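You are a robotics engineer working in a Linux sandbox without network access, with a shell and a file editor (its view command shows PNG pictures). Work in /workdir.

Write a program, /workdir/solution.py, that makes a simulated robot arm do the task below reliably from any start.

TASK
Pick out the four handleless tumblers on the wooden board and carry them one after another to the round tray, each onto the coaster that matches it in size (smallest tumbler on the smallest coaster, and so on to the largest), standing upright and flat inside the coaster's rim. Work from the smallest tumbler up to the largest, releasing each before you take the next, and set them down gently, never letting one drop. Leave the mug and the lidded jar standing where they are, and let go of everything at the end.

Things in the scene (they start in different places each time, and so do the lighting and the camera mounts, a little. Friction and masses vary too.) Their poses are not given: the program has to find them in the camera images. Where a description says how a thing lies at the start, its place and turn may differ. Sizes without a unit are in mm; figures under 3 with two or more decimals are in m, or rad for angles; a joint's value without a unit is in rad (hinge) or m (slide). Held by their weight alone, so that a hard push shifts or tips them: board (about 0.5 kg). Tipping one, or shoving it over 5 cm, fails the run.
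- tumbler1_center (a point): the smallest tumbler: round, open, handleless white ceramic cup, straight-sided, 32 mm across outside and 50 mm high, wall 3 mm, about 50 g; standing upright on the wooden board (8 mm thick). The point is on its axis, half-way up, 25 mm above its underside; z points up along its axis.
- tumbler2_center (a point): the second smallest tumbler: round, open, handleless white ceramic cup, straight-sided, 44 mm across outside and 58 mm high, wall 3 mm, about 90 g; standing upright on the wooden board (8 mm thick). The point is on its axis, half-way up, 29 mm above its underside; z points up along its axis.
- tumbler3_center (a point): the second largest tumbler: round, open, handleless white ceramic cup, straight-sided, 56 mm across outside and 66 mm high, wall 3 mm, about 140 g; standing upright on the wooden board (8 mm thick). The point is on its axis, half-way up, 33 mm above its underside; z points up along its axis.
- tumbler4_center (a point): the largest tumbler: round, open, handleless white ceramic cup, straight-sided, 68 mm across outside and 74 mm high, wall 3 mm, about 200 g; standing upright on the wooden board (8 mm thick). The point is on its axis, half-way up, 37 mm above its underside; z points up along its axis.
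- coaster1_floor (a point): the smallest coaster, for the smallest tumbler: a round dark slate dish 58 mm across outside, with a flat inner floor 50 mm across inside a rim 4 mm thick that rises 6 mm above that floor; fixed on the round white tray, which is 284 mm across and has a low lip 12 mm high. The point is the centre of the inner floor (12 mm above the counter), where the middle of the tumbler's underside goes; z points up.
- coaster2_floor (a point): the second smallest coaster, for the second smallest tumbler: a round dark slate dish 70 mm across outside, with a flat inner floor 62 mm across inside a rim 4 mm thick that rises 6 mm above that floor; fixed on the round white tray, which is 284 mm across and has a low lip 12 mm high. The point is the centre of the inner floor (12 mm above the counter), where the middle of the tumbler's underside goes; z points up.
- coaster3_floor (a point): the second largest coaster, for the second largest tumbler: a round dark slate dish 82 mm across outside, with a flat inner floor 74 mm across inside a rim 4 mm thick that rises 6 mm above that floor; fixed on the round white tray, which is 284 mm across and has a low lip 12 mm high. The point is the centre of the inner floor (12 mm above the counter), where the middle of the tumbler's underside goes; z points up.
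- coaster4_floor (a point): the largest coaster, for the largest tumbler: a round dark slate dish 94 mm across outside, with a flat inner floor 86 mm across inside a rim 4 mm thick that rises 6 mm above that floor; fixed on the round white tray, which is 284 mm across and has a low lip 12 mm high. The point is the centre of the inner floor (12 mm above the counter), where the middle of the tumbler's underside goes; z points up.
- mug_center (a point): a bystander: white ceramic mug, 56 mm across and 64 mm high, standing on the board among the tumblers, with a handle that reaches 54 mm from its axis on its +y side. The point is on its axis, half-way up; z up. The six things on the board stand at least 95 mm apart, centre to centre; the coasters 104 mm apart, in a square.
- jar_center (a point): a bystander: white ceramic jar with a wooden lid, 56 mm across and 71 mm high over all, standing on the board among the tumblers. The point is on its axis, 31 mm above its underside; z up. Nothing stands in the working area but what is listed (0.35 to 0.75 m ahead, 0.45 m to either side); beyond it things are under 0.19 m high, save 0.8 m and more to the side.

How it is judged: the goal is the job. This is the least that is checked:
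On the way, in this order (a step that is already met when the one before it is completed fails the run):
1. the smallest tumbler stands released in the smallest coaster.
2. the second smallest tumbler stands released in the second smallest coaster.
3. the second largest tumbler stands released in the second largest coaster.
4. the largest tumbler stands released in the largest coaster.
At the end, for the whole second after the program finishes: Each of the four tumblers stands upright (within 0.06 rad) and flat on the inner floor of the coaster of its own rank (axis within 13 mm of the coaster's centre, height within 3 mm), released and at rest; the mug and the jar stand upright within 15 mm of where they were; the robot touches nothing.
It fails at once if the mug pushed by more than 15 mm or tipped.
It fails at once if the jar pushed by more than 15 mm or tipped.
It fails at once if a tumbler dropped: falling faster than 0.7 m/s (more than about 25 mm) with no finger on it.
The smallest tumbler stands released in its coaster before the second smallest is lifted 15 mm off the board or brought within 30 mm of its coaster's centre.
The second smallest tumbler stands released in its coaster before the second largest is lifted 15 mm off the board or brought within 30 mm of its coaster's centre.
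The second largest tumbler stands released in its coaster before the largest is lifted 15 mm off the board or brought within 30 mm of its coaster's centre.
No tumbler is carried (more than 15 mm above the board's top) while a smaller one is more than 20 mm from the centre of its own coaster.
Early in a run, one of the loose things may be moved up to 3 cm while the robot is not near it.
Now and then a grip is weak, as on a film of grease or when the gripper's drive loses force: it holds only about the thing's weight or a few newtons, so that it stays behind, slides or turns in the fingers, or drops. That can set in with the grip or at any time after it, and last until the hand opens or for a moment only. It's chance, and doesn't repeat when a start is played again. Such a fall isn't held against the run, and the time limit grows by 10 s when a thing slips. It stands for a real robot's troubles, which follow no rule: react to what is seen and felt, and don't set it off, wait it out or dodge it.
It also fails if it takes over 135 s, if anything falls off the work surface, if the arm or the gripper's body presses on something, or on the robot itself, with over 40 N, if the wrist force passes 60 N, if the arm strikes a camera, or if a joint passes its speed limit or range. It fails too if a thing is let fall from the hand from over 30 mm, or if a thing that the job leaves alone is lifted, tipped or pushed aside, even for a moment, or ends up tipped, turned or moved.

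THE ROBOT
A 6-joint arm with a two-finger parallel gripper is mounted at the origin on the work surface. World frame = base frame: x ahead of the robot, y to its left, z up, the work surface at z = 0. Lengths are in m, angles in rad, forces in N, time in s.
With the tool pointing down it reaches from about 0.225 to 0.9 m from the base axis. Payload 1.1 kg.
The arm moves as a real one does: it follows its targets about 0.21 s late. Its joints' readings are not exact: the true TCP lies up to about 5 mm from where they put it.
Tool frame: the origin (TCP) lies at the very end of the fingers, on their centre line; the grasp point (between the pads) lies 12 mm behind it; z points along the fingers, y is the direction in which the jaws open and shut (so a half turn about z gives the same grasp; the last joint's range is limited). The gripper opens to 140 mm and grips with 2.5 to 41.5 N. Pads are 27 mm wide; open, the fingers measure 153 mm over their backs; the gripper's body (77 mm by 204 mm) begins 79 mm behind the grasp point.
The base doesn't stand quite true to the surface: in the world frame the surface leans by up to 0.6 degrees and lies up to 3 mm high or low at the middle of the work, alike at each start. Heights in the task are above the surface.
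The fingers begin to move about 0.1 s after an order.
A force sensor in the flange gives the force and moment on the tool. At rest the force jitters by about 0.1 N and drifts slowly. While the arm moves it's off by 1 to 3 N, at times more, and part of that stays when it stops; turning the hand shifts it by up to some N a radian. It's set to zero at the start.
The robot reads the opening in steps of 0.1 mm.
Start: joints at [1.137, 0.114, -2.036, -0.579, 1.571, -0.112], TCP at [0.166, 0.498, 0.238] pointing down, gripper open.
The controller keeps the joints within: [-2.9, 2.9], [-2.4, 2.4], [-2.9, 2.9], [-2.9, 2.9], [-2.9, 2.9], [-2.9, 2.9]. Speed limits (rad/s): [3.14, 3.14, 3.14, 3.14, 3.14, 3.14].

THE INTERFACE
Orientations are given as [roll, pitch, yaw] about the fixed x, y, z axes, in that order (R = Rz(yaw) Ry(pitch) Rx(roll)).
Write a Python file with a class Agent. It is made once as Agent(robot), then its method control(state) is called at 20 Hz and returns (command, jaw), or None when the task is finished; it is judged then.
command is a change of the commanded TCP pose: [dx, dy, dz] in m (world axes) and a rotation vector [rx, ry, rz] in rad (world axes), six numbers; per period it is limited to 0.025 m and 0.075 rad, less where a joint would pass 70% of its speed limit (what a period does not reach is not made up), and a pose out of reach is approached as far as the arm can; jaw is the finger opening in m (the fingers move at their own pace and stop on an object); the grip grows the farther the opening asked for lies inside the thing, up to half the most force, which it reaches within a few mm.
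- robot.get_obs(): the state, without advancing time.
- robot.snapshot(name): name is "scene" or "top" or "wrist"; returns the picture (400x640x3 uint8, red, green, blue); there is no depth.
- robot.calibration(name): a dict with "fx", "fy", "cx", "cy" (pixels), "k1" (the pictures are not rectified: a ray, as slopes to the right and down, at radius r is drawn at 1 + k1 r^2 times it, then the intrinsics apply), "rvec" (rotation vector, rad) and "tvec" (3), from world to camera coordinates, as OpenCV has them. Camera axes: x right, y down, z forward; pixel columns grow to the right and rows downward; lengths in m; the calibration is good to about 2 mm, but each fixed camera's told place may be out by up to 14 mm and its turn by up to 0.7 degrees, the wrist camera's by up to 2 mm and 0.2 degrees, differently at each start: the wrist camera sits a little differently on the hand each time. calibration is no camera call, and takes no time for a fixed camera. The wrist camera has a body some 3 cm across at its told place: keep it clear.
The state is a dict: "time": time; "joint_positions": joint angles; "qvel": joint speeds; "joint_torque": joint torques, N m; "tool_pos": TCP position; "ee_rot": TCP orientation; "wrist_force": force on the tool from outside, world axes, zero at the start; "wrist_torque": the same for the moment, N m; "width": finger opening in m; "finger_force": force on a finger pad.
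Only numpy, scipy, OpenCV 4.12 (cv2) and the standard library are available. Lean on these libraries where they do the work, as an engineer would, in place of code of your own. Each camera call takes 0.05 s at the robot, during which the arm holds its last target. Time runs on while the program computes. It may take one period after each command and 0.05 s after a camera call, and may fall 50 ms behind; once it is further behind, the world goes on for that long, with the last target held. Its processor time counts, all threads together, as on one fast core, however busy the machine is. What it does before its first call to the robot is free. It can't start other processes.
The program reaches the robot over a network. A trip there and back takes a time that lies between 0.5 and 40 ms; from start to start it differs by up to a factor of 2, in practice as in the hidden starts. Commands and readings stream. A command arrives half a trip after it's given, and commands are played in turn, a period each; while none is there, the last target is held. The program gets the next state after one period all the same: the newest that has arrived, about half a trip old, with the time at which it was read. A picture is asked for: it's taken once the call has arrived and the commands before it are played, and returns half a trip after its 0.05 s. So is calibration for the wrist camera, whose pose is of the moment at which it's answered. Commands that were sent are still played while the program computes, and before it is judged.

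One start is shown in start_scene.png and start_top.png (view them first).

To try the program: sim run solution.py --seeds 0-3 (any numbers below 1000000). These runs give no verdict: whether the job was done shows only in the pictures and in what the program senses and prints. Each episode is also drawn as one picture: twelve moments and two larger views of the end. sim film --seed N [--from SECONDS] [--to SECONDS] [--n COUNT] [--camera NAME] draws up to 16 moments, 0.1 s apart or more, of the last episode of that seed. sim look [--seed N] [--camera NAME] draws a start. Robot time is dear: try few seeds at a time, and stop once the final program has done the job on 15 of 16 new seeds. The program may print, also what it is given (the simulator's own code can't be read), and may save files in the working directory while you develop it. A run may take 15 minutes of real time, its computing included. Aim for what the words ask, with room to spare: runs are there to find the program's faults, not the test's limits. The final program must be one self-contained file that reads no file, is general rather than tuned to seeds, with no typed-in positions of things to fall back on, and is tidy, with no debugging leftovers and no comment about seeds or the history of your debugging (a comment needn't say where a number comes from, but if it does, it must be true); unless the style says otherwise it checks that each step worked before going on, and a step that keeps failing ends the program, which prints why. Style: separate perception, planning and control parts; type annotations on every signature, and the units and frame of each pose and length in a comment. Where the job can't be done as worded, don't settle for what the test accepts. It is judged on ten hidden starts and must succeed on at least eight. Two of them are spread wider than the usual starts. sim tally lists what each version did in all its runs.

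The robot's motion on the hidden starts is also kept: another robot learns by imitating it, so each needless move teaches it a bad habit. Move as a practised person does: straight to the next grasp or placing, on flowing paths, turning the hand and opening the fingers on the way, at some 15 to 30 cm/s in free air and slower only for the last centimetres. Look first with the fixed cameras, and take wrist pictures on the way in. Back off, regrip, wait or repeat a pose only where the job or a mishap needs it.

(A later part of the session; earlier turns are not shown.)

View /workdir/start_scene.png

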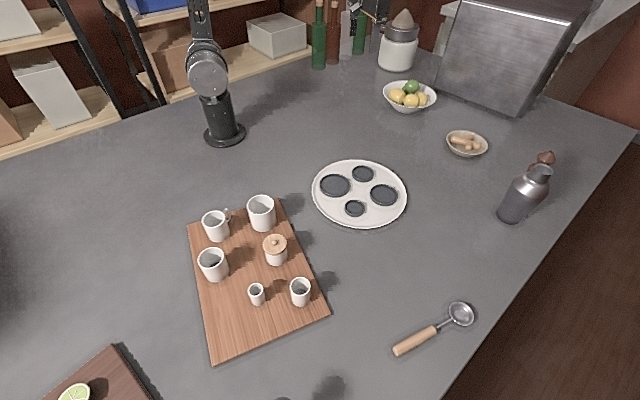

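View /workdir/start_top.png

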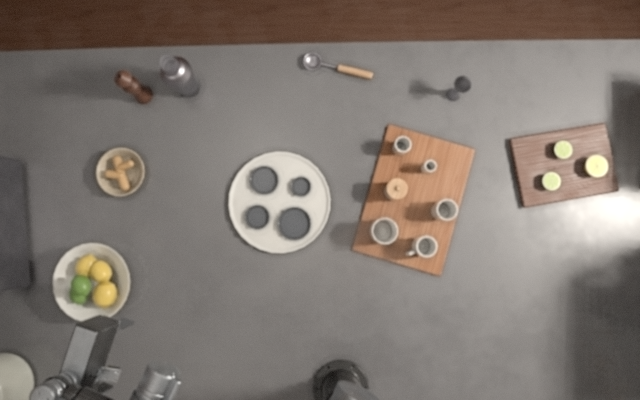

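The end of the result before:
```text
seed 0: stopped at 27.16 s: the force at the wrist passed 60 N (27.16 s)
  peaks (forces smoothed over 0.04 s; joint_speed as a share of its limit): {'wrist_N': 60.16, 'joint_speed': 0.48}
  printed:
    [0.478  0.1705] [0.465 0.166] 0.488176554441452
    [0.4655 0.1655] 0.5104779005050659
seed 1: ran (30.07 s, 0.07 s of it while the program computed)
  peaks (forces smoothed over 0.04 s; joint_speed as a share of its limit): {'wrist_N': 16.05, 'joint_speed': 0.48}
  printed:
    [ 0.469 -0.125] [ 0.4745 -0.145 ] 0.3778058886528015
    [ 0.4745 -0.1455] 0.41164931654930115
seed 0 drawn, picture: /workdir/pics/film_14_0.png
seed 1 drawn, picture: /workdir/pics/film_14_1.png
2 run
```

View /workdir/pics/film_14_0.png

```bash
cd /workdir; cat > a1.py <<'E'
import pickle,glob,cv2,numpy as np
np.set_printoptions(precision=4,suppress=True,linewidth=200)
log,pics=pickle.load(open(sorted(glob.glob('data/p1_*'))[-1],'rb'))
sel=[p for p in pics if p['c'] is not None][2:]+[p for p in pics if p['tag']=='side'][1:3]+[p for p in pics if p['tag']=='carry'][4:5]
print([p['tag'] for p in sel])
I=[p['im'] for p in sel][:15]
cv2.imwrite('m.png',np.vstack([np.hstack(I[i:i+3]) for i in range(0,15,3)])[...,::-1])
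for p in pics: print(p['tag'],p['t0'],p['o']['time'],p['o2']['time'])
for st,c,j in log[::1]:
    if st['time']>17: print(f"{st['time']:.3f}",c,st['tool_pos'],j,f"{st['width']:.4f} {st['finger_force']:.1f}",st['wrist_force'])
E
python3 a1.py
```

View /workdir/m.png

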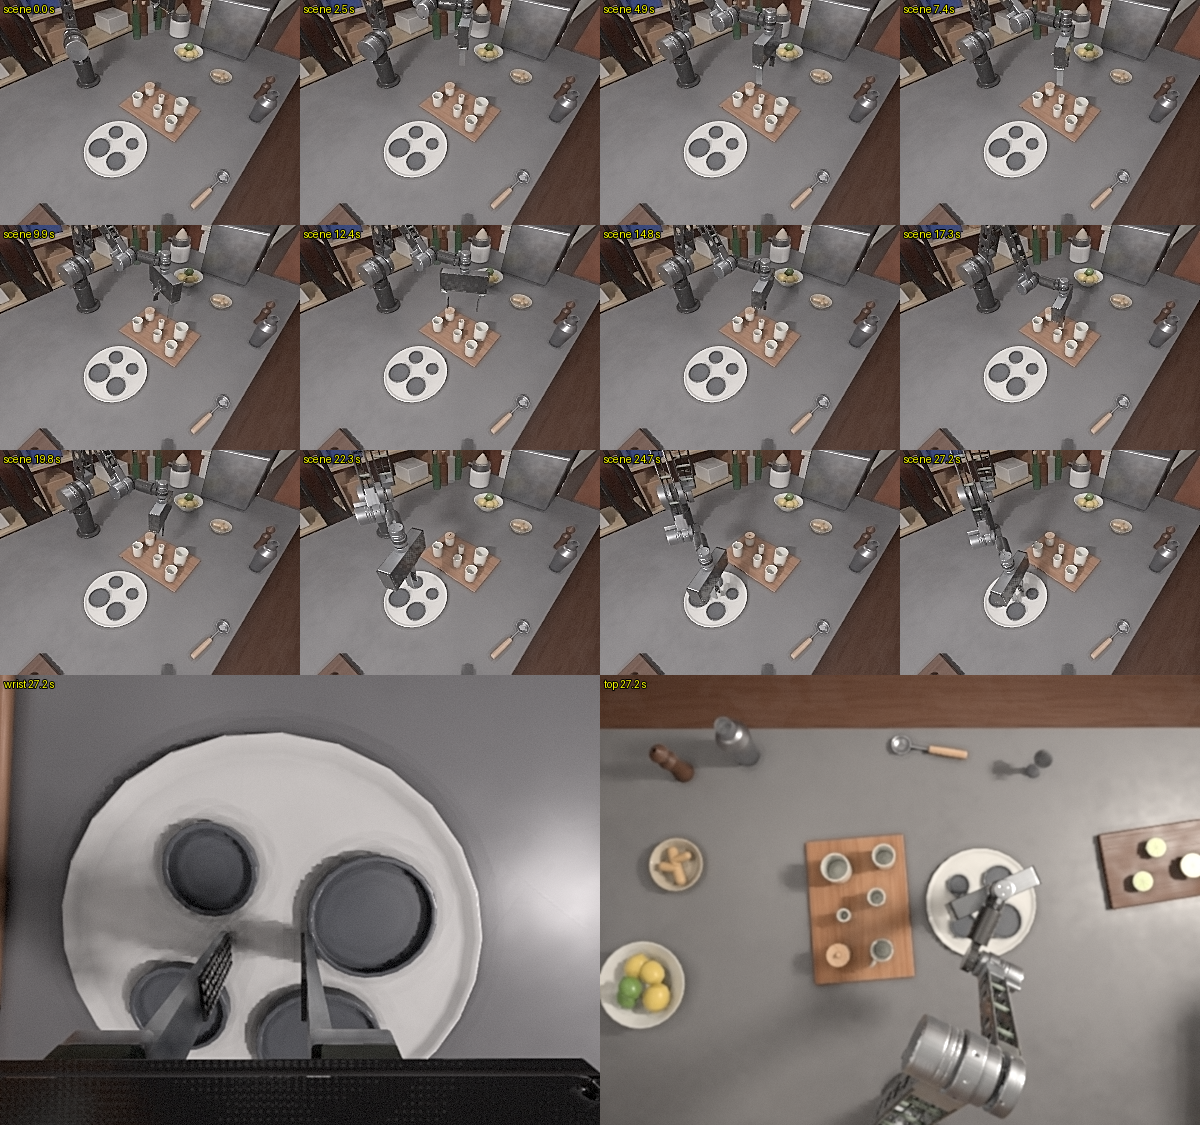

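```text
['h200', 'h140y1.5', 'h140y-1.5', 'h110', 'low', 'grip', 'up', 'tray', 'tray', 'tray', 'traylow', 'end', 'side', 'side', 'carry']
top 0.0 0.05 0.05
start 0.0 0.1 0.1083
fly 0.3583 0.4083 0.4083
fly 0.6583 0.7083 0.7083
fly 0.9583 1.0083 1.0083
fly 1.2583 1.3167 1.3167
fly 1.5667 1.6167 1.6167
fly 1.8667 1.9167 1.9167
fly 2.1667 2.2167 2.2167
fly 2.4667 2.525 2.525
fly 2.775 2.825 2.825
fly 3.075 3.125 3.125
fly 3.375 3.425 3.425
fly 3.675 3.725 3.725
h200 4.725 4.7833 4.7833
side 4.9833 5.0333 5.0333
side 5.2333 5.2833 5.2833
side 5.4833 5.5417 5.5417
side 5.7417 5.7917 5.7917
side 5.9917 6.0417 6.0417
side 6.2417 6.2917 6.2917
side 6.4917 6.5417 6.5417
side 6.7417 6.8 6.8
h140y1.5 9.1 9.15 9.15
h140y-1.5 12.45 12.5 12.5083
h110 14.8083 14.8583 14.8583
low 16.4583 16.5083 16.5167
grip 17.5167 17.5667 17.5667
up 19.1667 19.2167 19.2167
carry 19.4667 19.525 19.525
carry 19.775 19.825 19.825
carry 20.075 20.125 20.125
carry 20.375 20.425 20.425
carry 20.675 20.7333 20.7333
carry 20.9833 21.0333 21.0333
carry 21.2833 21.3333 21.3333
carry 21.5833 21.6333 21.6333
tray 22.2333 22.2833 22.2917
tray 22.2333 22.3417 22.3417
tray 22.2333 22.3917 22.3917
traylow 23.6917 23.7417 23.75
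end 28.65 28.7 28.7
17.017 [ 0.4745 -0.1455  0.028   0.    ] [ 0.4749 -0.1449  0.0289] 0.022 0.0315 20.7 [-4.9435 -0.6892  1.3169]
17.067 [ 0.4745 -0.1455  0.028   0.    ] [ 0.4749 -0.1449  0.0289] 0.022 0.0315 20.7 [-5.0333 -0.804   1.2316]
17.117 [ 0.4745 -0.1455  0.028   0.    ] [ 0.4749 -0.1449  0.0289] 0.022 0.0315 20.7 [-4.8887 -0.7764  1.3338]
17.167 [ 0.4745 -0.1455  0.028   0.    ] [ 0.4749 -0.1449  0.0289] 0.022 0.0315 20.7 [-5.07   -0.989   1.3332]
17.217 [ 0.4745 -0.1455  0.028   0.    ] [ 0.4749 -0.1449  0.0289] 0.022 0.0315 20.7 [-5.0208 -0.8019  1.4615]
17.267 [ 0.4745 -0.1455  0.028   0.    ] [ 0.4749 -0.1449  0.0289] 0.022 0.0315 20.7 [-4.8893 -0.7393  1.3358]
17.317 [ 0.4745 -0.1455  0.028   0.    ] [ 0.4749 -0.1449  0.0289] 0.022 0.0315 20.7 [-4.9498 -0.6803  1.4847]
17.367 [ 0.4745 -0.1455  0.028   0.    ] [ 0.4749 -0.1449  0.0289] 0.022 0.0315 20.7 [-4.7861 -0.8373  1.2862]
17.417 [ 0.4745 -0.1455  0.028   0.    ] [ 0.4749 -0.1449  0.0289] 0.022 0.0315 20.7 [-5.0649 -0.5709  1.3665]
17.467 [ 0.4745 -0.1455  0.028   0.    ] [ 0.4749 -0.1449  0.0289] 0.022 0.0315 20.7 [-5.0165 -0.7748  1.4226]
17.517 [ 0.4745 -0.1455  0.028   0.    ] [ 0.4749 -0.1449  0.0288] 0.022 0.0315 20.7 [-5.1197 -0.7834  2.2825]
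17.617 [ 0.4745 -0.1455  0.0281  0.    ] [ 0.4749 -0.1449  0.0289] 0.022 0.0315 20.7 [-5.2849 -0.7077  2.3108]
17.667 [ 0.4745 -0.1455  0.0289  0.    ] [ 0.4749 -0.1449  0.0288] 0.022 0.0315 20.7 [-5.3278 -0.7407  2.3281]
17.717 [ 0.4745 -0.1455  0.0307  0.    ] [ 0.4749 -0.1449  0.0288] 0.022 0.0315 20.7 [-5.2263 -0.7754  2.2773]
17.767 [ 0.4745 -0.1455  0.0339  0.    ] [ 0.4749 -0.1449  0.0289] 0.022 0.0315 20.7 [-4.5954 -1.235   1.2334]
17.817 [ 0.4745 -0.1455  0.0386  0.    ] [ 0.4743 -0.1446  0.029 ] 0.022 0.0315 20.7 [-4.8495 -0.7403 -0.8409]
17.867 [ 0.4745 -0.1455  0.0446  0.    ] [ 0.4738 -0.1444  0.0301] 0.022 0.0315 20.7 [-3.98   -0.6563 -0.6428]
17.917 [ 0.4745 -0.1455  0.052   0.    ] [ 0.4735 -0.1443  0.0325] 0.022 0.0315 20.7 [-4.1284 -0.6369 -1.2845]
17.967 [ 0.4745 -0.1455  0.0604  0.    ] [ 0.4732 -0.1441  0.0361] 0.022 0.0315 20.7 [-4.3287 -0.4588 -1.7602]
18.017 [ 0.4745 -0.1455  0.0695  0.    ] [ 0.4731 -0.1441  0.0412] 0.022 0.0315 20.7 [-4.808  -0.5438 -1.3366]
18.067 [ 0.4745 -0.1455  0.079   0.    ] [ 0.4733 -0.1442  0.0474] 0.022 0.0315 20.7 [-4.0556 -0.1263 -0.7554]
18.117 [ 0.4745 -0.1455  0.0885  0.    ] [ 0.4735 -0.1443  0.0546] 0.022 0.0315 20.7 [-3.6024 -1.3444 -0.7729]
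18.167 [ 0.4745 -0.1455  0.0976  0.    ] [ 0.4737 -0.1444  0.0626] 0.022 0.0315 20.7 [-5.0708 -0.8314 -0.9396]
18.217 [ 0.4745 -0.1455  0.106   0.    ] [ 0.4739 -0.1444  0.0712] 0.022 0.0315 20.7 [-4.5019 -1.1193 -0.3535]
18.267 [ 0.4745 -0.1455  0.1134  0.    ] [ 0.4742 -0.1445  0.08  ] 0.022 0.0315 20.7 [-4.237  -0.6378 -0.7268]
18.317 [ 0.4745 -0.1455  0.1194  0.    ] [ 0.4744 -0.1446  0.0888] 0.022 0.0315 20.7 [-4.0833 -0.4798 -1.0311]
18.367 [ 0.4745 -0.1455  0.1241  0.    ] [ 0.4745 -0.1447  0.0972] 0.022 0.0315 20.7 [-4.1538 -0.9908 -1.0389]
18.417 [ 0.4745 -0.1455  0.1273  0.    ] [ 0.4747 -0.1448  0.105 ] 0.022 0.0315 20.7 [-4.672  -1.0246 -0.5637]
18.467 [ 0.4745 -0.1455  0.1291  0.    ] [ 0.4748 -0.1448  0.1118] 0.022 0.0315 20.7 [-4.4487 -0.9515  0.0976]
18.517 [ 0.4745 -0.1455  0.1299  0.    ] [ 0.4748 -0.1448  0.1175] 0.022 0.0315 20.7 [-4.5869 -0.402   0.1767]
18.567 [ 0.4745 -0.1455  0.13    0.    ] [ 0.4748 -0.1448  0.1219] 0.022 0.0315 20.7 [-5.1146 -1.3252 -0.2264]
18.617 [ 0.4745 -0.1455  0.13    0.    ] [ 0.4747 -0.1448  0.125 ] 0.022 0.0315 20.7 [-4.4086 -0.5561 -0.4116]
18.667 [ 0.4745 -0.1455  0.13    0.    ] [ 0.4747 -0.1448  0.127 ] 0.022 0.0315 20.7 [-3.9538 -1.1474 -0.4639]
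18.717 [ 0.4745 -0.1455  0.13    0.    ] [ 0.4746 -0.1447  0.1281] 0.022 0.0315 20.7 [-4.2724 -1.2747 -0.7704]
18.767 [ 0.4745 -0.1455  0.13    0.    ] [ 0.4745 -0.1447  0.1287] 0.022 0.0315 20.7 [-4.2395 -0.6949 -0.8973]
18.817 [ 0.4745 -0.1455  0.13    0.    ] [ 0.4744 -0.1446  0.1291] 0.022 0.0315 20.7 [-4.4038 -1.0835 -1.1679]
18.867 [ 0.4745 -0.1455  0.13    0.    ] [ 0.4744 -0.1446  0.1293] 0.022 0.0315 20.7 [-4.2029 -1.1884 -0.7953]
18.917 [ 0.4745 -0.1455  0.13    0.    ] [ 0.4744 -0.1446  0.1296] 0.022 0.0315 20.7 [-4.3432 -1.3334 -0.894 ]
18.967 [ 0.4745 -0.1455  0.13    0.    ] [ 0.4745 -0.1447  0.1298] 0.022 0.0315 20.7 [-4.2658 -1.3629 -0.9693]
19.017 [ 0.4745 -0.1455  0.13    0.    ] [ 0.4745 -0.1447  0.13  ] 0.022 0.0315 20.7 [-4.3601 -1.3889 -0.96  ]
19.067 [ 0.4745 -0.1455  0.13    0.    ] [ 0.4746 -0.1447  0.1301] 0.022 0.0315 20.7 [-4.3936 -1.497  -0.9707]
19.117 [ 0.4745 -0.1455  0.13    0.    ] [ 0.4746 -0.1447  0.1303] 0.022 0.0315 20.7 [-4.5107 -1.4034 -1.1159]
19.167 [ 0.4745 -0.1455  0.13    0.    ] [ 0.4747 -0.1448  0.1304] 0.022 0.0315 20.7 [-4.5672 -1.5757 -0.8228]
19.267 [ 0.4745 -0.1454  0.13    0.    ] [ 0.4747 -0.1448  0.1305] 0.022 0.0315 20.7 [-4.454  -1.5455 -0.8952]
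19.317 [ 0.4745 -0.1451  0.13    0.    ] [ 0.4747 -0.1448  0.1306] 0.022 0.0315 20.7 [-4.0968 -1.355  -0.9174]
19.367 [ 0.4746 -0.1441  0.13    0.    ] [ 0.4748 -0.1448  0.1306] 0.022 0.0315 20.7 [-4.2484 -1.4851 -0.9693]
19.417 [ 0.4748 -0.1422  0.13    0.    ] [ 0.4748 -0.1448  0.1307] 0.022 0.0315 20.7 [-4.2057 -1.3684 -1.0829]
19.467 [ 0.475  -0.1393  0.13    0.    ] [ 0.4748 -0.1447  0.1308] 0.022 0.0315 20.7 [-4.4291 -1.8211 -0.9053]
19.575 [ 0.4753 -0.1353  0.13    0.    ] [ 0.4755 -0.1428  0.1312] 0.022 0.0315 20.7 [-4.2548 -1.1781 -0.8377]
19.625 [ 0.4757 -0.13    0.13    0.    ] [ 0.4757 -0.1414  0.1313] 0.022 0.0315 20.7 [-4.942  -1.4877 -0.5455]
19.675 [ 0.4762 -0.1233  0.13    0.    ] [ 0.4758 -0.1391  0.1312] 0.022 0.0315 20.7 [-5.6092 -1.9719  0.0018]
19.725 [ 0.4768 -0.1152  0.13    0.    ] [ 0.4758 -0.1358  0.131 ] 0.022 0.0315 20.7 [-4.9416 -1.5209 -1.0216]
19.775 [ 0.4776 -0.1058  0.13    0.    ] [ 0.476  -0.1314  0.1309] 0.022 0.0315 20.7 [-3.9571 -2.6662 -0.7883]
19.875 [ 0.4784 -0.095   0.13    0.    ] [ 0.4769 -0.1196  0.1308] 0.022 0.0315 20.7 [-4.157  -1.0487 -0.8636]
19.925 [ 0.4793 -0.083   0.13    0.    ] [ 0.4774 -0.1137  0.1308] 0.022 0.0315 20.7 [-4.9132 -1.7514 -1.1784]
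19.975 [ 0.4803 -0.0697  0.13    0.    ] [ 0.478  -0.1069  0.1308] 0.022 0.0315 20.7 [-5.2692 -2.0774 -0.4912]
20.025 [ 0.4814 -0.0553  0.13    0.    ] [ 0.4787 -0.0986  0.1308] 0.022 0.0315 20.7 [-5.0829 -1.6348 -0.8167]
20.075 [ 0.4826 -0.04    0.13    0.    ] [ 0.4796 -0.0887  0.1308] 0.022 0.0315 20.7 [-5.6302 -1.8255 -0.2181]
20.175 [ 0.4839 -0.0238  0.13    0.    ] [ 0.4815 -0.0659  0.1308] 0.022 0.0315 20.7 [-4.7439 -0.2513  0.4532]
20.225 [ 0.4852 -0.0069  0.13    0.    ] [ 0.4823 -0.0554  0.1308] 0.022 0.0315 20.7 [-4.4932 -0.4412 -0.1446]
20.275 [0.4865 0.0105 0.13   0.    ] [ 0.4832 -0.0442  0.1309] 0.022 0.0315 20.7 [-4.3641 -0.7311 -0.3612]
20.325 [0.4879 0.0283 0.13   0.    ] [ 0.4842 -0.0315  0.1309] 0.022 0.0315 20.7 [-4.2269 -1.9446 -0.6185]
20.375 [0.4893 0.0462 0.13   0.    ] [ 0.485  -0.0173  0.1309] 0.022 0.0315 20.7 [-4.2109 -1.9136 -0.5723]
20.475 [0.4906 0.0642 0.13   0.    ] [0.4876 0.0128 0.1313] 0.022 0.0315 20.7 [-3.9522 -0.8016 -1.0812]
20.525 [0.492 0.082 0.13  0.   ] [0.4885 0.026  0.1313] 0.022 0.0315 20.7 [-4.1538 -0.7991 -0.1666]
20.575 [0.4933 0.0994 0.13   0.    ] [0.4894 0.0394 0.1313] 0.022 0.0315 20.7 [-5.1825 -2.4699 -0.7704]
20.625 [0.4946 0.1163 0.13   0.    ] [0.4906 0.0538 0.1313] 0.022 0.0315 20.7 [-5.3538 -3.3207 -0.5942]
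20.675 [0.4959 0.1325 0.13   0.    ] [0.4919 0.069  0.1314] 0.022 0.0315 20.7 [-5.3086 -1.4779 -0.0612]
20.783 [0.4971 0.1478 0.13   0.    ] [0.4945 0.1018 0.1314] 0.022 0.0315 20.7 [-4.1539 -0.968  -0.0666]
20.833 [0.4982 0.1622 0.13   0.    ] [0.4951 0.114  0.1313] 0.022 0.0315 20.7 [-4.7916 -1.6795 -0.3309]
20.883 [0.4992 0.1755 0.13   0.    ] [0.4958 0.1259 0.1312] 0.022 0.0315 20.7 [-5.7803 -2.569  -0.8103]
20.933 [0.5001 0.1875 0.13   0.    ] [0.4967 0.1382 0.1313] 0.022 0.0315 20.7 [-4.2722 -1.9927 -0.7479]
20.983 [0.5009 0.1983 0.13   0.    ] [0.4976 0.1507 0.1313] 0.022 0.0315 20.7 [-4.2463 -1.4513 -0.92  ]
21.083 [0.5017 0.2077 0.13   0.    ] [0.4994 0.1744 0.1313] 0.022 0.0315 20.7 [-4.8085 -0.8488 -1.0125]
21.133 [0.5023 0.2158 0.13   0.    ] [0.5    0.1838 0.1312] 0.022 0.0315 20.7 [-4.7997 -0.2069 -1.3391]
21.183 [0.5028 0.2225 0.13   0.    ] [0.5004 0.1924 0.1312] 0.022 0.0315 20.7 [-4.7011 -0.8578 -1.7184]
21.233 [0.5032 0.2278 0.13   0.    ] [0.5009 0.2005 0.1312] 0.022 0.0315 20.7 [-5.6361 -0.7845 -0.9592]
21.283 [0.5035 0.2318 0.13   0.    ] [0.5015 0.2081 0.1311] 0.022 0.0315 20.7 [-4.105  -0.6578 -1.2403]
21.383 [0.5037 0.2347 0.13   0.    ] [0.5027 0.2207 0.131 ] 0.022 0.0315 20.7 [-4.5321 -1.0743 -0.497 ]
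21.433 [0.5039 0.2366 0.13   0.    ] [0.5031 0.2251 0.1309] 0.022 0.0315 20.7 [-4.3472 -0.9572 -0.4382]
21.483 [0.504  0.2376 0.13   0.    ] [0.5034 0.2286 0.1308] 0.022 0.0315 20.7 [-4.8507 -0.7028 -0.9493]
21.533 [0.504  0.2379 0.13   0.    ] [0.5036 0.2315 0.1308] 0.022 0.0315 20.7 [-4.6153 -0.5927 -0.1897]
21.583 [0.504 0.238 0.13  0.   ] [0.5038 0.2337 0.1308] 0.022 0.0315 20.7 [-4.2636 -1.0209 -0.5684]
21.683 [0.504 0.238 0.13  0.   ] [0.5041 0.2364 0.1308] 0.022 0.0315 20.7 [-4.5433 -1.1168 -0.1726]
21.733 [0.504 0.238 0.13  0.   ] [0.5042 0.2371 0.1308] 0.022 0.0315 20.7 [-4.6643 -1.2667 -0.2384]
21.783 [0.504 0.238 0.13  0.   ] [0.5043 0.2376 0.1308] 0.022 0.0315 20.7 [-4.295  -0.8832 -0.698 ]
21.833 [0.504 0.238 0.13  0.   ] [0.5043 0.2378 0.1308] 0.022 0.0315 20.7 [-4.3986 -0.8253 -0.1693]
21.883 [0.504 0.238 0.13  0.   ] [0.5043 0.238  0.1308] 0.022 0.0315 20.7 [-4.4951 -0.8348 -0.4542]
21.933 [0.504 0.238 0.13  0.   ] [0.5043 0.2382 0.1308] 0.022 0.0315 20.7 [-4.7232 -0.9368 -0.5955]
21.983 [0.504 0.238 0.13  0.   ] [0.5044 0.2383 0.1308] 0.022 0.0315 20.7 [-4.8141 -1.006  -0.6923]
22.033 [0.504 0.238 0.13  0.   ] [0.5044 0.2384 0.1308] 0.022 0.0315 20.7 [-4.7102 -0.9284 -0.8469]
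22.083 [0.504 0.238 0.13  0.   ] [0.5044 0.2384 0.1308] 0.022 0.0315 20.7 [-4.6205 -0.9739 -0.6654]
22.133 [0.504 0.238 0.13  0.   ] [0.5044 0.2385 0.1308] 0.022 0.0315 20.7 [-4.5515 -0.9172 -0.7341]
22.183 [0.504 0.238 0.13  0.   ] [0.5043 0.2385 0.1308] 0.022 0.0315 20.7 [-4.6418 -0.8991 -0.4979]
22.233 [0.504 0.238 0.13  0.   ] [0.5043 0.2386 0.1308] 0.022 0.0315 20.7 [-4.4973 -1.1389 -0.6691]
22.442 [0.504  0.238  0.1298 0.    ] [0.5043 0.2387 0.1307] 0.022 0.0315 20.7 [-4.4807 -1.1184 -0.5074]
22.492 [0.504  0.238  0.1287 0.    ] [0.5043 0.2387 0.1307] 0.022 0.0315 20.7 [-4.6167 -1.1127 -0.2878]
22.542 [0.504  0.238  0.1261 0.    ] [0.5043 0.2387 0.1306] 0.022 0.0315 20.7 [-4.6281 -0.9096 -0.1961]
22.592 [0.504  0.238  0.1217 0.    ] [0.5042 0.2387 0.1302] 0.022 0.0315 20.7 [-4.7583 -0.6978  0.079 ]
22.642 [0.504  0.238  0.1156 0.    ] [0.5048 0.2389 0.1295] 0.022 0.0315 20.7 [-5.0357 -1.2421  0.4264]
22.692 [0.504 0.238 0.108 0.   ] [0.5055 0.2391 0.1279] 0.022 0.0315 20.7 [-3.9579 -1.2487  0.6743]
22.742 [0.504  0.238  0.0993 0.    ] [0.5057 0.2392 0.1246] 0.022 0.0315 20.7 [-4.2451 -1.3781  0.3103]
22.792 [0.504 0.238 0.09  0.   ] [0.5056 0.2392 0.1196] 0.022 0.0315 20.7 [-4.7121 -0.7018  0.363 ]
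22.842 [0.504  0.238  0.0807 0.    ] [0.5054 0.2391 0.1132] 0.022 0.0315 20.7 [-4.452  -0.1286  0.5928]
22.892 [0.504 0.238 0.072 0.   ] [0.5052 0.239  0.1057] 0.022 0.0315 20.7 [-3.9085 -0.3222 -0.1688]
22.942 [0.504  0.238  0.0644 0.    ] [0.5051 0.239  0.0977] 0.022 0.0315 20.7 [-4.4762 -0.3294  0.762 ]
22.992 [0.504  0.238  0.0583 0.    ] [0.505  0.2389 0.0893] 0.022 0.0315 20.7 [-3.965  -0.6193  0.2824]
23.042 [0.504  0.238  0.0539 0.    ] [0.5048 0.2389 0.081 ] 0.022 0.0315 20.7 [-4.6667 -0.7306 -0.8124]
23.092 [0.504  0.238  0.0513 0.    ] [0.5045 0.2388 0.0732] 0.022 0.0315 20.7 [-4.7033  0.198  -1.5528]
23.142 [0.504  0.238  0.0502 0.    ] [0.5042 0.2387 0.0664] 0.022 0.0315 20.7 [-4.3963 -0.8272 -1.1728]
23.192 [0.504 0.238 0.05  0.   ] [0.504  0.2386 0.061 ] 0.022 0.0315 20.7 [-3.758  -0.5743 -0.9333]
23.242 [0.504 0.238 0.05  0.   ] [0.5038 0.2385 0.057 ] 0.022 0.0315 20.7 [-4.4109 -0.9522 -0.8215]
23.292 [0.504 0.238 0.05  0.   ] [0.5039 0.2386 0.0546] 0.022 0.0315 20.7 [-4.3974 -0.8506 -0.0833]
23.342 [0.504 0.238 0.05  0.   ] [0.5041 0.2386 0.0532] 0.022 0.0315 20.7 [-5.2355 -0.9623 -0.4727]
23.392 [0.504 0.238 0.05  0.   ] [0.5043 0.2387 0.0526] 0.022 0.0315 20.7 [-4.654  -1.0088 -0.4143]
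23.442 [0.504 0.238 0.05  0.   ] [0.5045 0.2388 0.0523] 0.022 0.0315 20.7 [-4.4163 -0.8447 -0.5699]
23.492 [0.504 0.238 0.05  0.   ] [0.5047 0.2388 0.0521] 0.022 0.0315 20.7 [-4.4419 -0.9759 -0.222 ]
23.542 [0.504 0.238 0.05  0.   ] [0.5047 0.2388 0.0519] 0.022 0.0315 20.7 [-4.5484 -0.4961 -0.1848]
23.592 [0.504 0.238 0.05  0.   ] [0.5047 0.2388 0.0517] 0.022 0.0315 20.7 [-4.5439 -0.5297 -0.1738]
23.642 [0.504 0.238 0.05  0.   ] [0.5046 0.2388 0.0516] 0.022 0.0315 20.7 [-4.6419 -0.6716 -0.2283]
23.692 [0.504 0.238 0.05  0.   ] [0.5046 0.2388 0.0514] 0.022 0.0315 20.7 [-4.2341 -0.5702 -0.4611]
23.800 [0.504  0.238  0.0493 0.    ] [0.5045 0.2388 0.0511] 0.022 0.0315 20.7 [-4.313  -0.7543 -0.3298]
23.850 [0.504  0.238  0.0485 0.    ] [0.5045 0.2388 0.051 ] 0.022 0.0315 20.7 [-4.1827 -1.0207 -0.1493]
23.900 [0.504  0.238  0.0478 0.    ] [0.5045 0.2388 0.0508] 0.022 0.0315 20.7 [-4.3129 -0.8749 -0.2378]
23.950 [0.504 0.238 0.047 0.   ] [0.5045 0.2388 0.0504] 0.022 0.0315 20.7 [-4.2101 -0.2619 -0.3669]
24.000 [0.504  0.238  0.0462 0.    ] [0.5044 0.2388 0.0498] 0.022 0.0315 20.7 [-4.3172 -0.1041 -0.3193]
24.050 [0.504  0.238  0.0455 0.    ] [0.5044 0.2387 0.0491] 0.022 0.0315 20.7 [-4.7392 -0.8227 -0.6431]
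24.100 [0.504  0.238  0.0447 0.    ] [0.5043 0.2387 0.0483] 0.022 0.0315 20.7 [-5.0629 -1.2785 -0.4561]
24.150 [0.504 0.238 0.044 0.   ] [0.5043 0.2387 0.0476] 0.022 0.0315 20.7 [-4.8759 -0.7075 -0.0966]
24.200 [0.504  0.238  0.0432 0.    ] [0.5043 0.2387 0.0468] 0.022 0.0315 20.7 [-4.714  -0.728   0.1657]
24.250 [0.504  0.238  0.0425 0.    ] [0.5043 0.2387 0.0461] 0.022 0.0315 20.7 [-4.6031 -0.7606  0.293 ]
24.300 [0.504  0.238  0.0417 0.    ] [0.5043 0.2387 0.0454] 0.022 0.0315 20.7 [-4.4918 -0.8743  0.0721]
24.350 [0.504 0.238 0.041 0.   ] [0.5043 0.2387 0.0446] 0.022 0.0315 20.7 [-4.7829 -1.2379  0.0742]
24.400 [0.504  0.238  0.0402 0.    ] [0.5043 0.2387 0.0439] 0.022 0.0315 20.7 [-4.6331 -0.5141 -0.6331]
24.450 [0.504  0.238  0.0395 0.    ] [0.5043 0.2387 0.0432] 0.022 0.0315 20.7 [-4.7835 -0.7633 -0.0967]
24.500 [0.504  0.238  0.0387 0.    ] [0.5043 0.2387 0.0424] 0.022 0.0315 20.7 [-4.2179 -0.5326 -0.5727]
24.550 [0.504 0.238 0.038 0.   ] [0.5043 0.2387 0.0417] 0.022 0.0315 20.7 [-4.2535 -0.7477 -0.6734]
24.600 [0.504  0.238  0.0372 0.    ] [0.5043 0.2387 0.0409] 0.022 0.0315 20.7 [-4.4803 -0.7476 -0.4833]
24.650 [0.504  0.238  0.0365 0.    ] [0.5043 0.2387 0.0402] 0.022 0.0315 20.7 [-4.3091 -0.3263 -0.5316]
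24.700 [0.504  0.238  0.0357 0.    ] [0.5043 0.2387 0.0395] 0.022 0.0315 20.7 [-4.4569 -0.1692 -0.1994]
24.750 [0.504 0.238 0.035 0.   ] [0.5043 0.2387 0.0387] 0.022 0.0315 20.7 [-4.2298 -0.3516 -0.661 ]
24.800 [0.504  0.238  0.0342 0.    ] [0.5043 0.2387 0.038 ] 0.022 0.0315 20.7 [-4.5915 -0.5374 -0.3765]
24.850 [0.504  0.238  0.0335 0.    ] [0.5043 0.2387 0.0372] 0.022 0.0315 20.7 [-4.3146 -1.1323  0.0454]
24.900 [0.504  0.238  0.0327 0.    ] [0.5043 0.2387 0.0365] 0.022 0.0315 20.7 [-4.2694 -0.8656 -0.431 ]
24.950 [0.504 0.238 0.032 0.   ] [0.5043 0.2387 0.0357] 0.022 0.0315 20.7 [-4.2014 -0.5652 -0.6182]
25.000 [0.504  0.238  0.0312 0.    ] [0.5043 0.2387 0.035 ] 0.022 0.0315 20.7 [-4.0483 -0.916  -0.3693]
25.050 [0.504  0.238  0.0305 0.    ] [0.5043 0.2387 0.0342] 0.022 0.0315 20.7 [-4.5148 -0.8834 -0.3415]
25.100 [0.504  0.238  0.0297 0.    ] [0.5043 0.2387 0.0335] 0.022 0.0315 20.7 [-3.8896 -0.6711 -0.2248]
25.150 [0.504 0.238 0.029 0.   ] [0.5043 0.2387 0.0327] 0.022 0.0315 20.7 [-4.1338 -0.6418 -0.0327]
25.200 [0.504  0.238  0.0282 0.    ] [0.5043 0.2387 0.032 ] 0.022 0.0315 20.7 [-4.3204 -0.5977  0.1879]
25.250 [0.504  0.238  0.0275 0.    ] [0.5043 0.2387 0.0312] 0.022 0.0315 20.7 [-4.4584 -0.3841  0.106 ]
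25.300 [0.504  0.238  0.0267 0.    ] [0.5043 0.2387 0.0305] 0.022 0.0315 20.7 [-4.2486 -0.4532  0.0412]
25.350 [0.504 0.238 0.026 0.   ] [0.5043 0.2387 0.0297] 0.022 0.0315 20.7 [-4.5298 -0.6679 -0.3615]
25.400 [0.504  0.238  0.0252 0.    ] [0.5043 0.2387 0.029 ] 0.022 0.0315 20.7 [-4.6645 -0.7798 -0.1409]
25.450 [0.504  0.238  0.0245 0.    ] [0.5043 0.2387 0.0282] 0.022 0.0315 20.7 [-4.4703 -0.9103 -0.2659]
25.500 [0.504  0.238  0.0237 0.    ] [0.5043 0.2387 0.0275] 0.022 0.0315 20.7 [-4.5451 -0.7913 -0.6569]
25.550 [0.504 0.238 0.023 0.   ] [0.5043 0.2387 0.0267] 0.022 0.0315 20.7 [-4.3478 -1.0216 -0.9871]
25.600 [0.504  0.238  0.0222 0.    ] [0.5043 0.2387 0.026 ] 0.022 0.0315 20.7 [-4.398  -0.6343 -0.2209]
25.650 [0.504  0.238  0.0215 0.    ] [0.5049 0.2389 0.0258] 0.022 0.0315 20.7 [-6.2193 -1.2347  6.6945]
25.700 [0.504  0.238  0.0215 0.    ] [0.5054 0.2391 0.0258] 0.022 0.0315 20.7 [-6.2092 -1.2221 10.2017]
25.750 [0.504  0.238  0.0215 0.    ] [0.5058 0.2392 0.0258] 0.022 0.0315 20.7 [-6.9938 -1.4324 12.4243]
25.800 [0.504  0.238  0.0215 0.    ] [0.5062 0.2394 0.0258] 0.022 0.0315 20.7 [-7.5387 -1.4773 13.6656]
25.850 [0.504  0.238  0.0215 0.    ] [0.5065 0.2395 0.0257] 0.022 0.0315 20.7 [-7.3569 -1.3314 14.2653]
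25.900 [0.504  0.238  0.0215 0.    ] [0.5067 0.2395 0.0257] 0.022 0.0315 20.6 [-7.9962 -1.3662 14.7458]
25.950 [0.504  0.238  0.0215 0.    ] [0.5068 0.2396 0.0257] 0.022 0.0315 20.6 [-7.8476 -1.3774 15.2022]
26.000 [0.504  0.238  0.0215 0.    ] [0.5069 0.2396 0.0257] 0.022 0.0315 20.6 [-7.8881 -1.6722 15.1976]
26.050 [0.504  0.238  0.0215 0.    ] [0.5069 0.2396 0.0257] 0.022 0.0315 20.6 [-7.6597 -1.834  15.2715]
26.100 [0.504  0.238  0.0215 0.    ] [0.507  0.2396 0.0257] 0.022 0.0315 20.6 [-7.9871 -1.9156 15.1752]
26.150 [0.504  0.238  0.0215 0.    ] [0.507  0.2396 0.0257] 0.022 0.0315 20.6 [-8.1457 -1.8535 15.2969]
26.200 [0.504  0.238  0.0215 0.    ] [0.507  0.2396 0.0257] 0.022 0.0315 20.6 [-8.2826 -1.8561 15.4345]
26.250 [0.504  0.238  0.0215 0.    ] [0.507  0.2396 0.0257] 0.022 0.0315 20.6 [-8.2073 -1.9672 15.3402]
26.300 [0.504  0.238  0.0215 0.    ] [0.507  0.2396 0.0257] 0.06 0.0315 20.6 [-8.3245 -1.9899 15.5412]
26.350 [0.504  0.238  0.0215 0.    ] [0.507  0.2396 0.0257] 0.06 0.0315 20.6 [-8.2544 -2.0719 15.6085]
26.400 [0.504  0.238  0.0215 0.    ] [0.506  0.2393 0.0246] 0.06 0.0363 0.0 [-4.6533 -1.07   -0.1494]
26.450 [0.504  0.238  0.0215 0.    ] [0.5051 0.239  0.0233] 0.06 0.0451 0.0 [-4.8872 -1.0258  0.0204]
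26.500 [0.504  0.238  0.0215 0.    ] [0.5047 0.2388 0.0225] 0.06 0.0541 0.0 [-4.5427 -0.746  -0.5645]
26.550 [0.504  0.238  0.0215 0.    ] [0.5045 0.2387 0.0222] 0.06 0.0579 0.0 [-4.5341 -1.2356 -0.0973]
26.600 [0.504  0.238  0.0215 0.    ] [0.5044 0.2387 0.0221] 0.06 0.0593 0.0 [-4.4212 -0.8548  0.0046]
26.650 [0.504  0.238  0.0215 0.    ] [0.5044 0.2387 0.022 ] 0.06 0.0598 0.0 [-4.4079 -1.0465  0.3234]
26.700 [0.504  0.238  0.0215 0.    ] [0.5043 0.2387 0.022 ] 0.06 0.0599 0.0 [-4.4256 -0.9556  0.1411]
26.750 [0.504  0.238  0.0215 0.    ] [0.5043 0.2387 0.022 ] 0.06 0.0599 0.0 [-4.4521 -1.0965  0.047 ]
26.800 [0.504  0.238  0.0215 0.    ] [0.5043 0.2387 0.022 ] 0.06 0.0600 0.0 [-4.532  -1.232   0.3123]
26.850 [0.504  0.238  0.0215 0.    ] [0.5042 0.2386 0.0219] 0.06 0.0600 0.0 [-4.376  -1.0267  0.3253]
26.900 [0.504  0.238  0.0215 0.    ] [0.5042 0.2386 0.0219] 0.06 0.0600 0.0 [-4.3048 -0.8992  0.3674]
26.950 [0.504  0.238  0.0215 0.    ] [0.5042 0.2386 0.0219] 0.06 0.0600 0.0 [-4.3134 -0.9843  0.1701]
27.000 [0.504  0.238  0.0215 0.    ] [0.5042 0.2386 0.0219] 0.06 0.0600 0.0 [-4.2197 -1.1902  0.1875]
27.050 [0.504  0.238  0.0215 0.    ] [0.5042 0.2386 0.0219] 0.06 0.0600 0.0 [-4.4295 -0.9854  0.3331]
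27.100 [0.504  0.238  0.0216 0.    ] [0.5042 0.2386 0.0219] 0.06 0.0600 0.0 [-4.3406 -1.1342  0.004 ]
27.150 [0.504  0.238  0.0224 0.    ] [0.5042 0.2386 0.0219] 0.06 0.0600 0.0 [-4.4267 -1.2401  0.1028]
27.200 [0.504  0.238  0.0244 0.    ] [0.5041 0.2386 0.0218] 0.06 0.0600 0.0 [-4.283  -1.1189  0.1736]
27.250 [0.504  0.238  0.0278 0.    ] [0.5039 0.2385 0.0217] 0.06 0.0600 0.0 [-4.4646 -0.9754 -0.109 ]
27.300 [0.504  0.238  0.0327 0.    ] [0.5036 0.2384 0.0222] 0.06 0.0600 0.0 [-4.484  -0.9209 -0.6104]
27.350 [0.504  0.238  0.0392 0.    ] [0.5034 0.2383 0.0236] 0.06 0.0600 0.0 [-4.6381 -0.7386 -0.1953]
27.400 [0.504 0.238 0.047 0.   ] [0.5032 0.2383 0.0263] 0.06 0.0600 0.0 [-4.3554 -0.2605 -0.7998]
27.450 [0.504  0.238  0.0559 0.    ] [0.503  0.2382 0.0303] 0.06 0.0600 0.0 [-4.3209 -0.6775 -1.7218]
27.500 [0.504  0.238  0.0656 0.    ] [0.5028 0.2382 0.0356] 0.06 0.0600 0.0 [-5.0087 -0.9628 -0.7319]
27.550 [0.504  0.238  0.0757 0.    ] [0.5029 0.2382 0.0423] 0.06 0.0600 0.0 [-4.0232 -1.4927 -0.7655]
27.600 [0.504  0.238  0.0859 0.    ] [0.5032 0.2383 0.0501] 0.06 0.0600 0.0 [-3.8842 -0.6574 -0.5852]
27.650 [0.504  0.238  0.0956 0.    ] [0.5034 0.2384 0.0586] 0.06 0.0600 0.0 [-4.3958 -1.2323 -0.7873]
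27.700 [0.504  0.238  0.1045 0.    ] [0.5037 0.2385 0.0678] 0.06 0.0600 0.0 [-3.9196 -0.8337 -0.132 ]
27.750 [0.504  0.238  0.1123 0.    ] [0.5039 0.2386 0.0772] 0.06 0.0600 0.0 [-5.1687 -0.2429 -0.2859]
27.800 [0.504  0.238  0.1188 0.    ] [0.5041 0.2386 0.0865] 0.06 0.0600 0.0 [-5.2083 -1.4801 -0.1699]
27.850 [0.504  0.238  0.1237 0.    ] [0.5043 0.2387 0.0955] 0.06 0.0600 0.0 [-4.6313 -0.441   0.0818]
27.900 [0.504  0.238  0.1271 0.    ] [0.5044 0.2387 0.1038] 0.06 0.0600 0.0 [-4.4104 -0.9755 -0.2996]
27.950 [0.504  0.238  0.1291 0.    ] [0.5045 0.2388 0.111 ] 0.06 0.0600 0.0 [-4.6309 -1.2838  0.0306]
28.000 [0.504  0.238  0.1299 0.    ] [0.5045 0.2388 0.1171] 0.06 0.0600 0.0 [-4.3006 -1.5772  0.5392]
28.050 [0.504 0.238 0.13  0.   ] [0.5045 0.2388 0.1217] 0.06 0.0600 0.0 [-4.0908 -0.8812 -0.0887]
28.100 [0.504 0.238 0.13  0.   ] [0.5045 0.2388 0.125 ] 0.06 0.0600 0.0 [-3.9132 -0.4012  0.3498]
28.150 [0.504 0.238 0.13  0.   ] [0.5044 0.2387 0.127 ] 0.06 0.0600 0.0 [-4.1931 -0.3097 -0.0614]
28.200 [0.504 0.238 0.13  0.   ] [0.5042 0.2387 0.1282] 0.06 0.0600 0.0 [-4.2267 -0.4314 -0.4684]
28.250 [0.504 0.238 0.13  0.   ] [0.5041 0.2386 0.1287] 0.06 0.0600 0.0 [-4.2172 -0.9815 -0.5626]
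28.300 [0.504 0.238 0.13  0.   ] [0.504  0.2386 0.1291] 0.06 0.0600 0.0 [-3.9859 -0.8277 -0.6132]
28.350 [0.504 0.238 0.13  0.   ] [0.5039 0.2386 0.1293] 0.06 0.0600 0.0 [-3.9223 -1.0163 -0.4514]
28.400 [0.504 0.238 0.13  0.   ] [0.5039 0.2386 0.1295] 0.06 0.0600 0.0 [-3.905  -1.1541 -0.5887]
28.450 [0.504 0.238 0.13  0.   ] [0.504  0.2386 0.1297] 0.06 0.0600 0.0 [-4.2155 -1.2001 -0.3769]
28.500 [0.504 0.238 0.13  0.   ] [0.504  0.2386 0.1299] 0.06 0.0600 0.0 [-4.0603 -1.1304 -0.2433]
28.550 [0.504 0.238 0.13  0.   ] [0.5041 0.2386 0.1301] 0.06 0.0600 0.0 [-4.4133 -1.3147 -0.5137]
28.600 [0.504 0.238 0.13  0.   ] [0.5041 0.2387 0.1302] 0.06 0.0600 0.0 [-4.1645 -1.2772 -0.3617]
28.650 [0.504 0.238 0.13  0.   ] [0.5042 0.2387 0.1304] 0.06 0.0600 0.0 [-4.5228 -1.1823 -0.4838]
```

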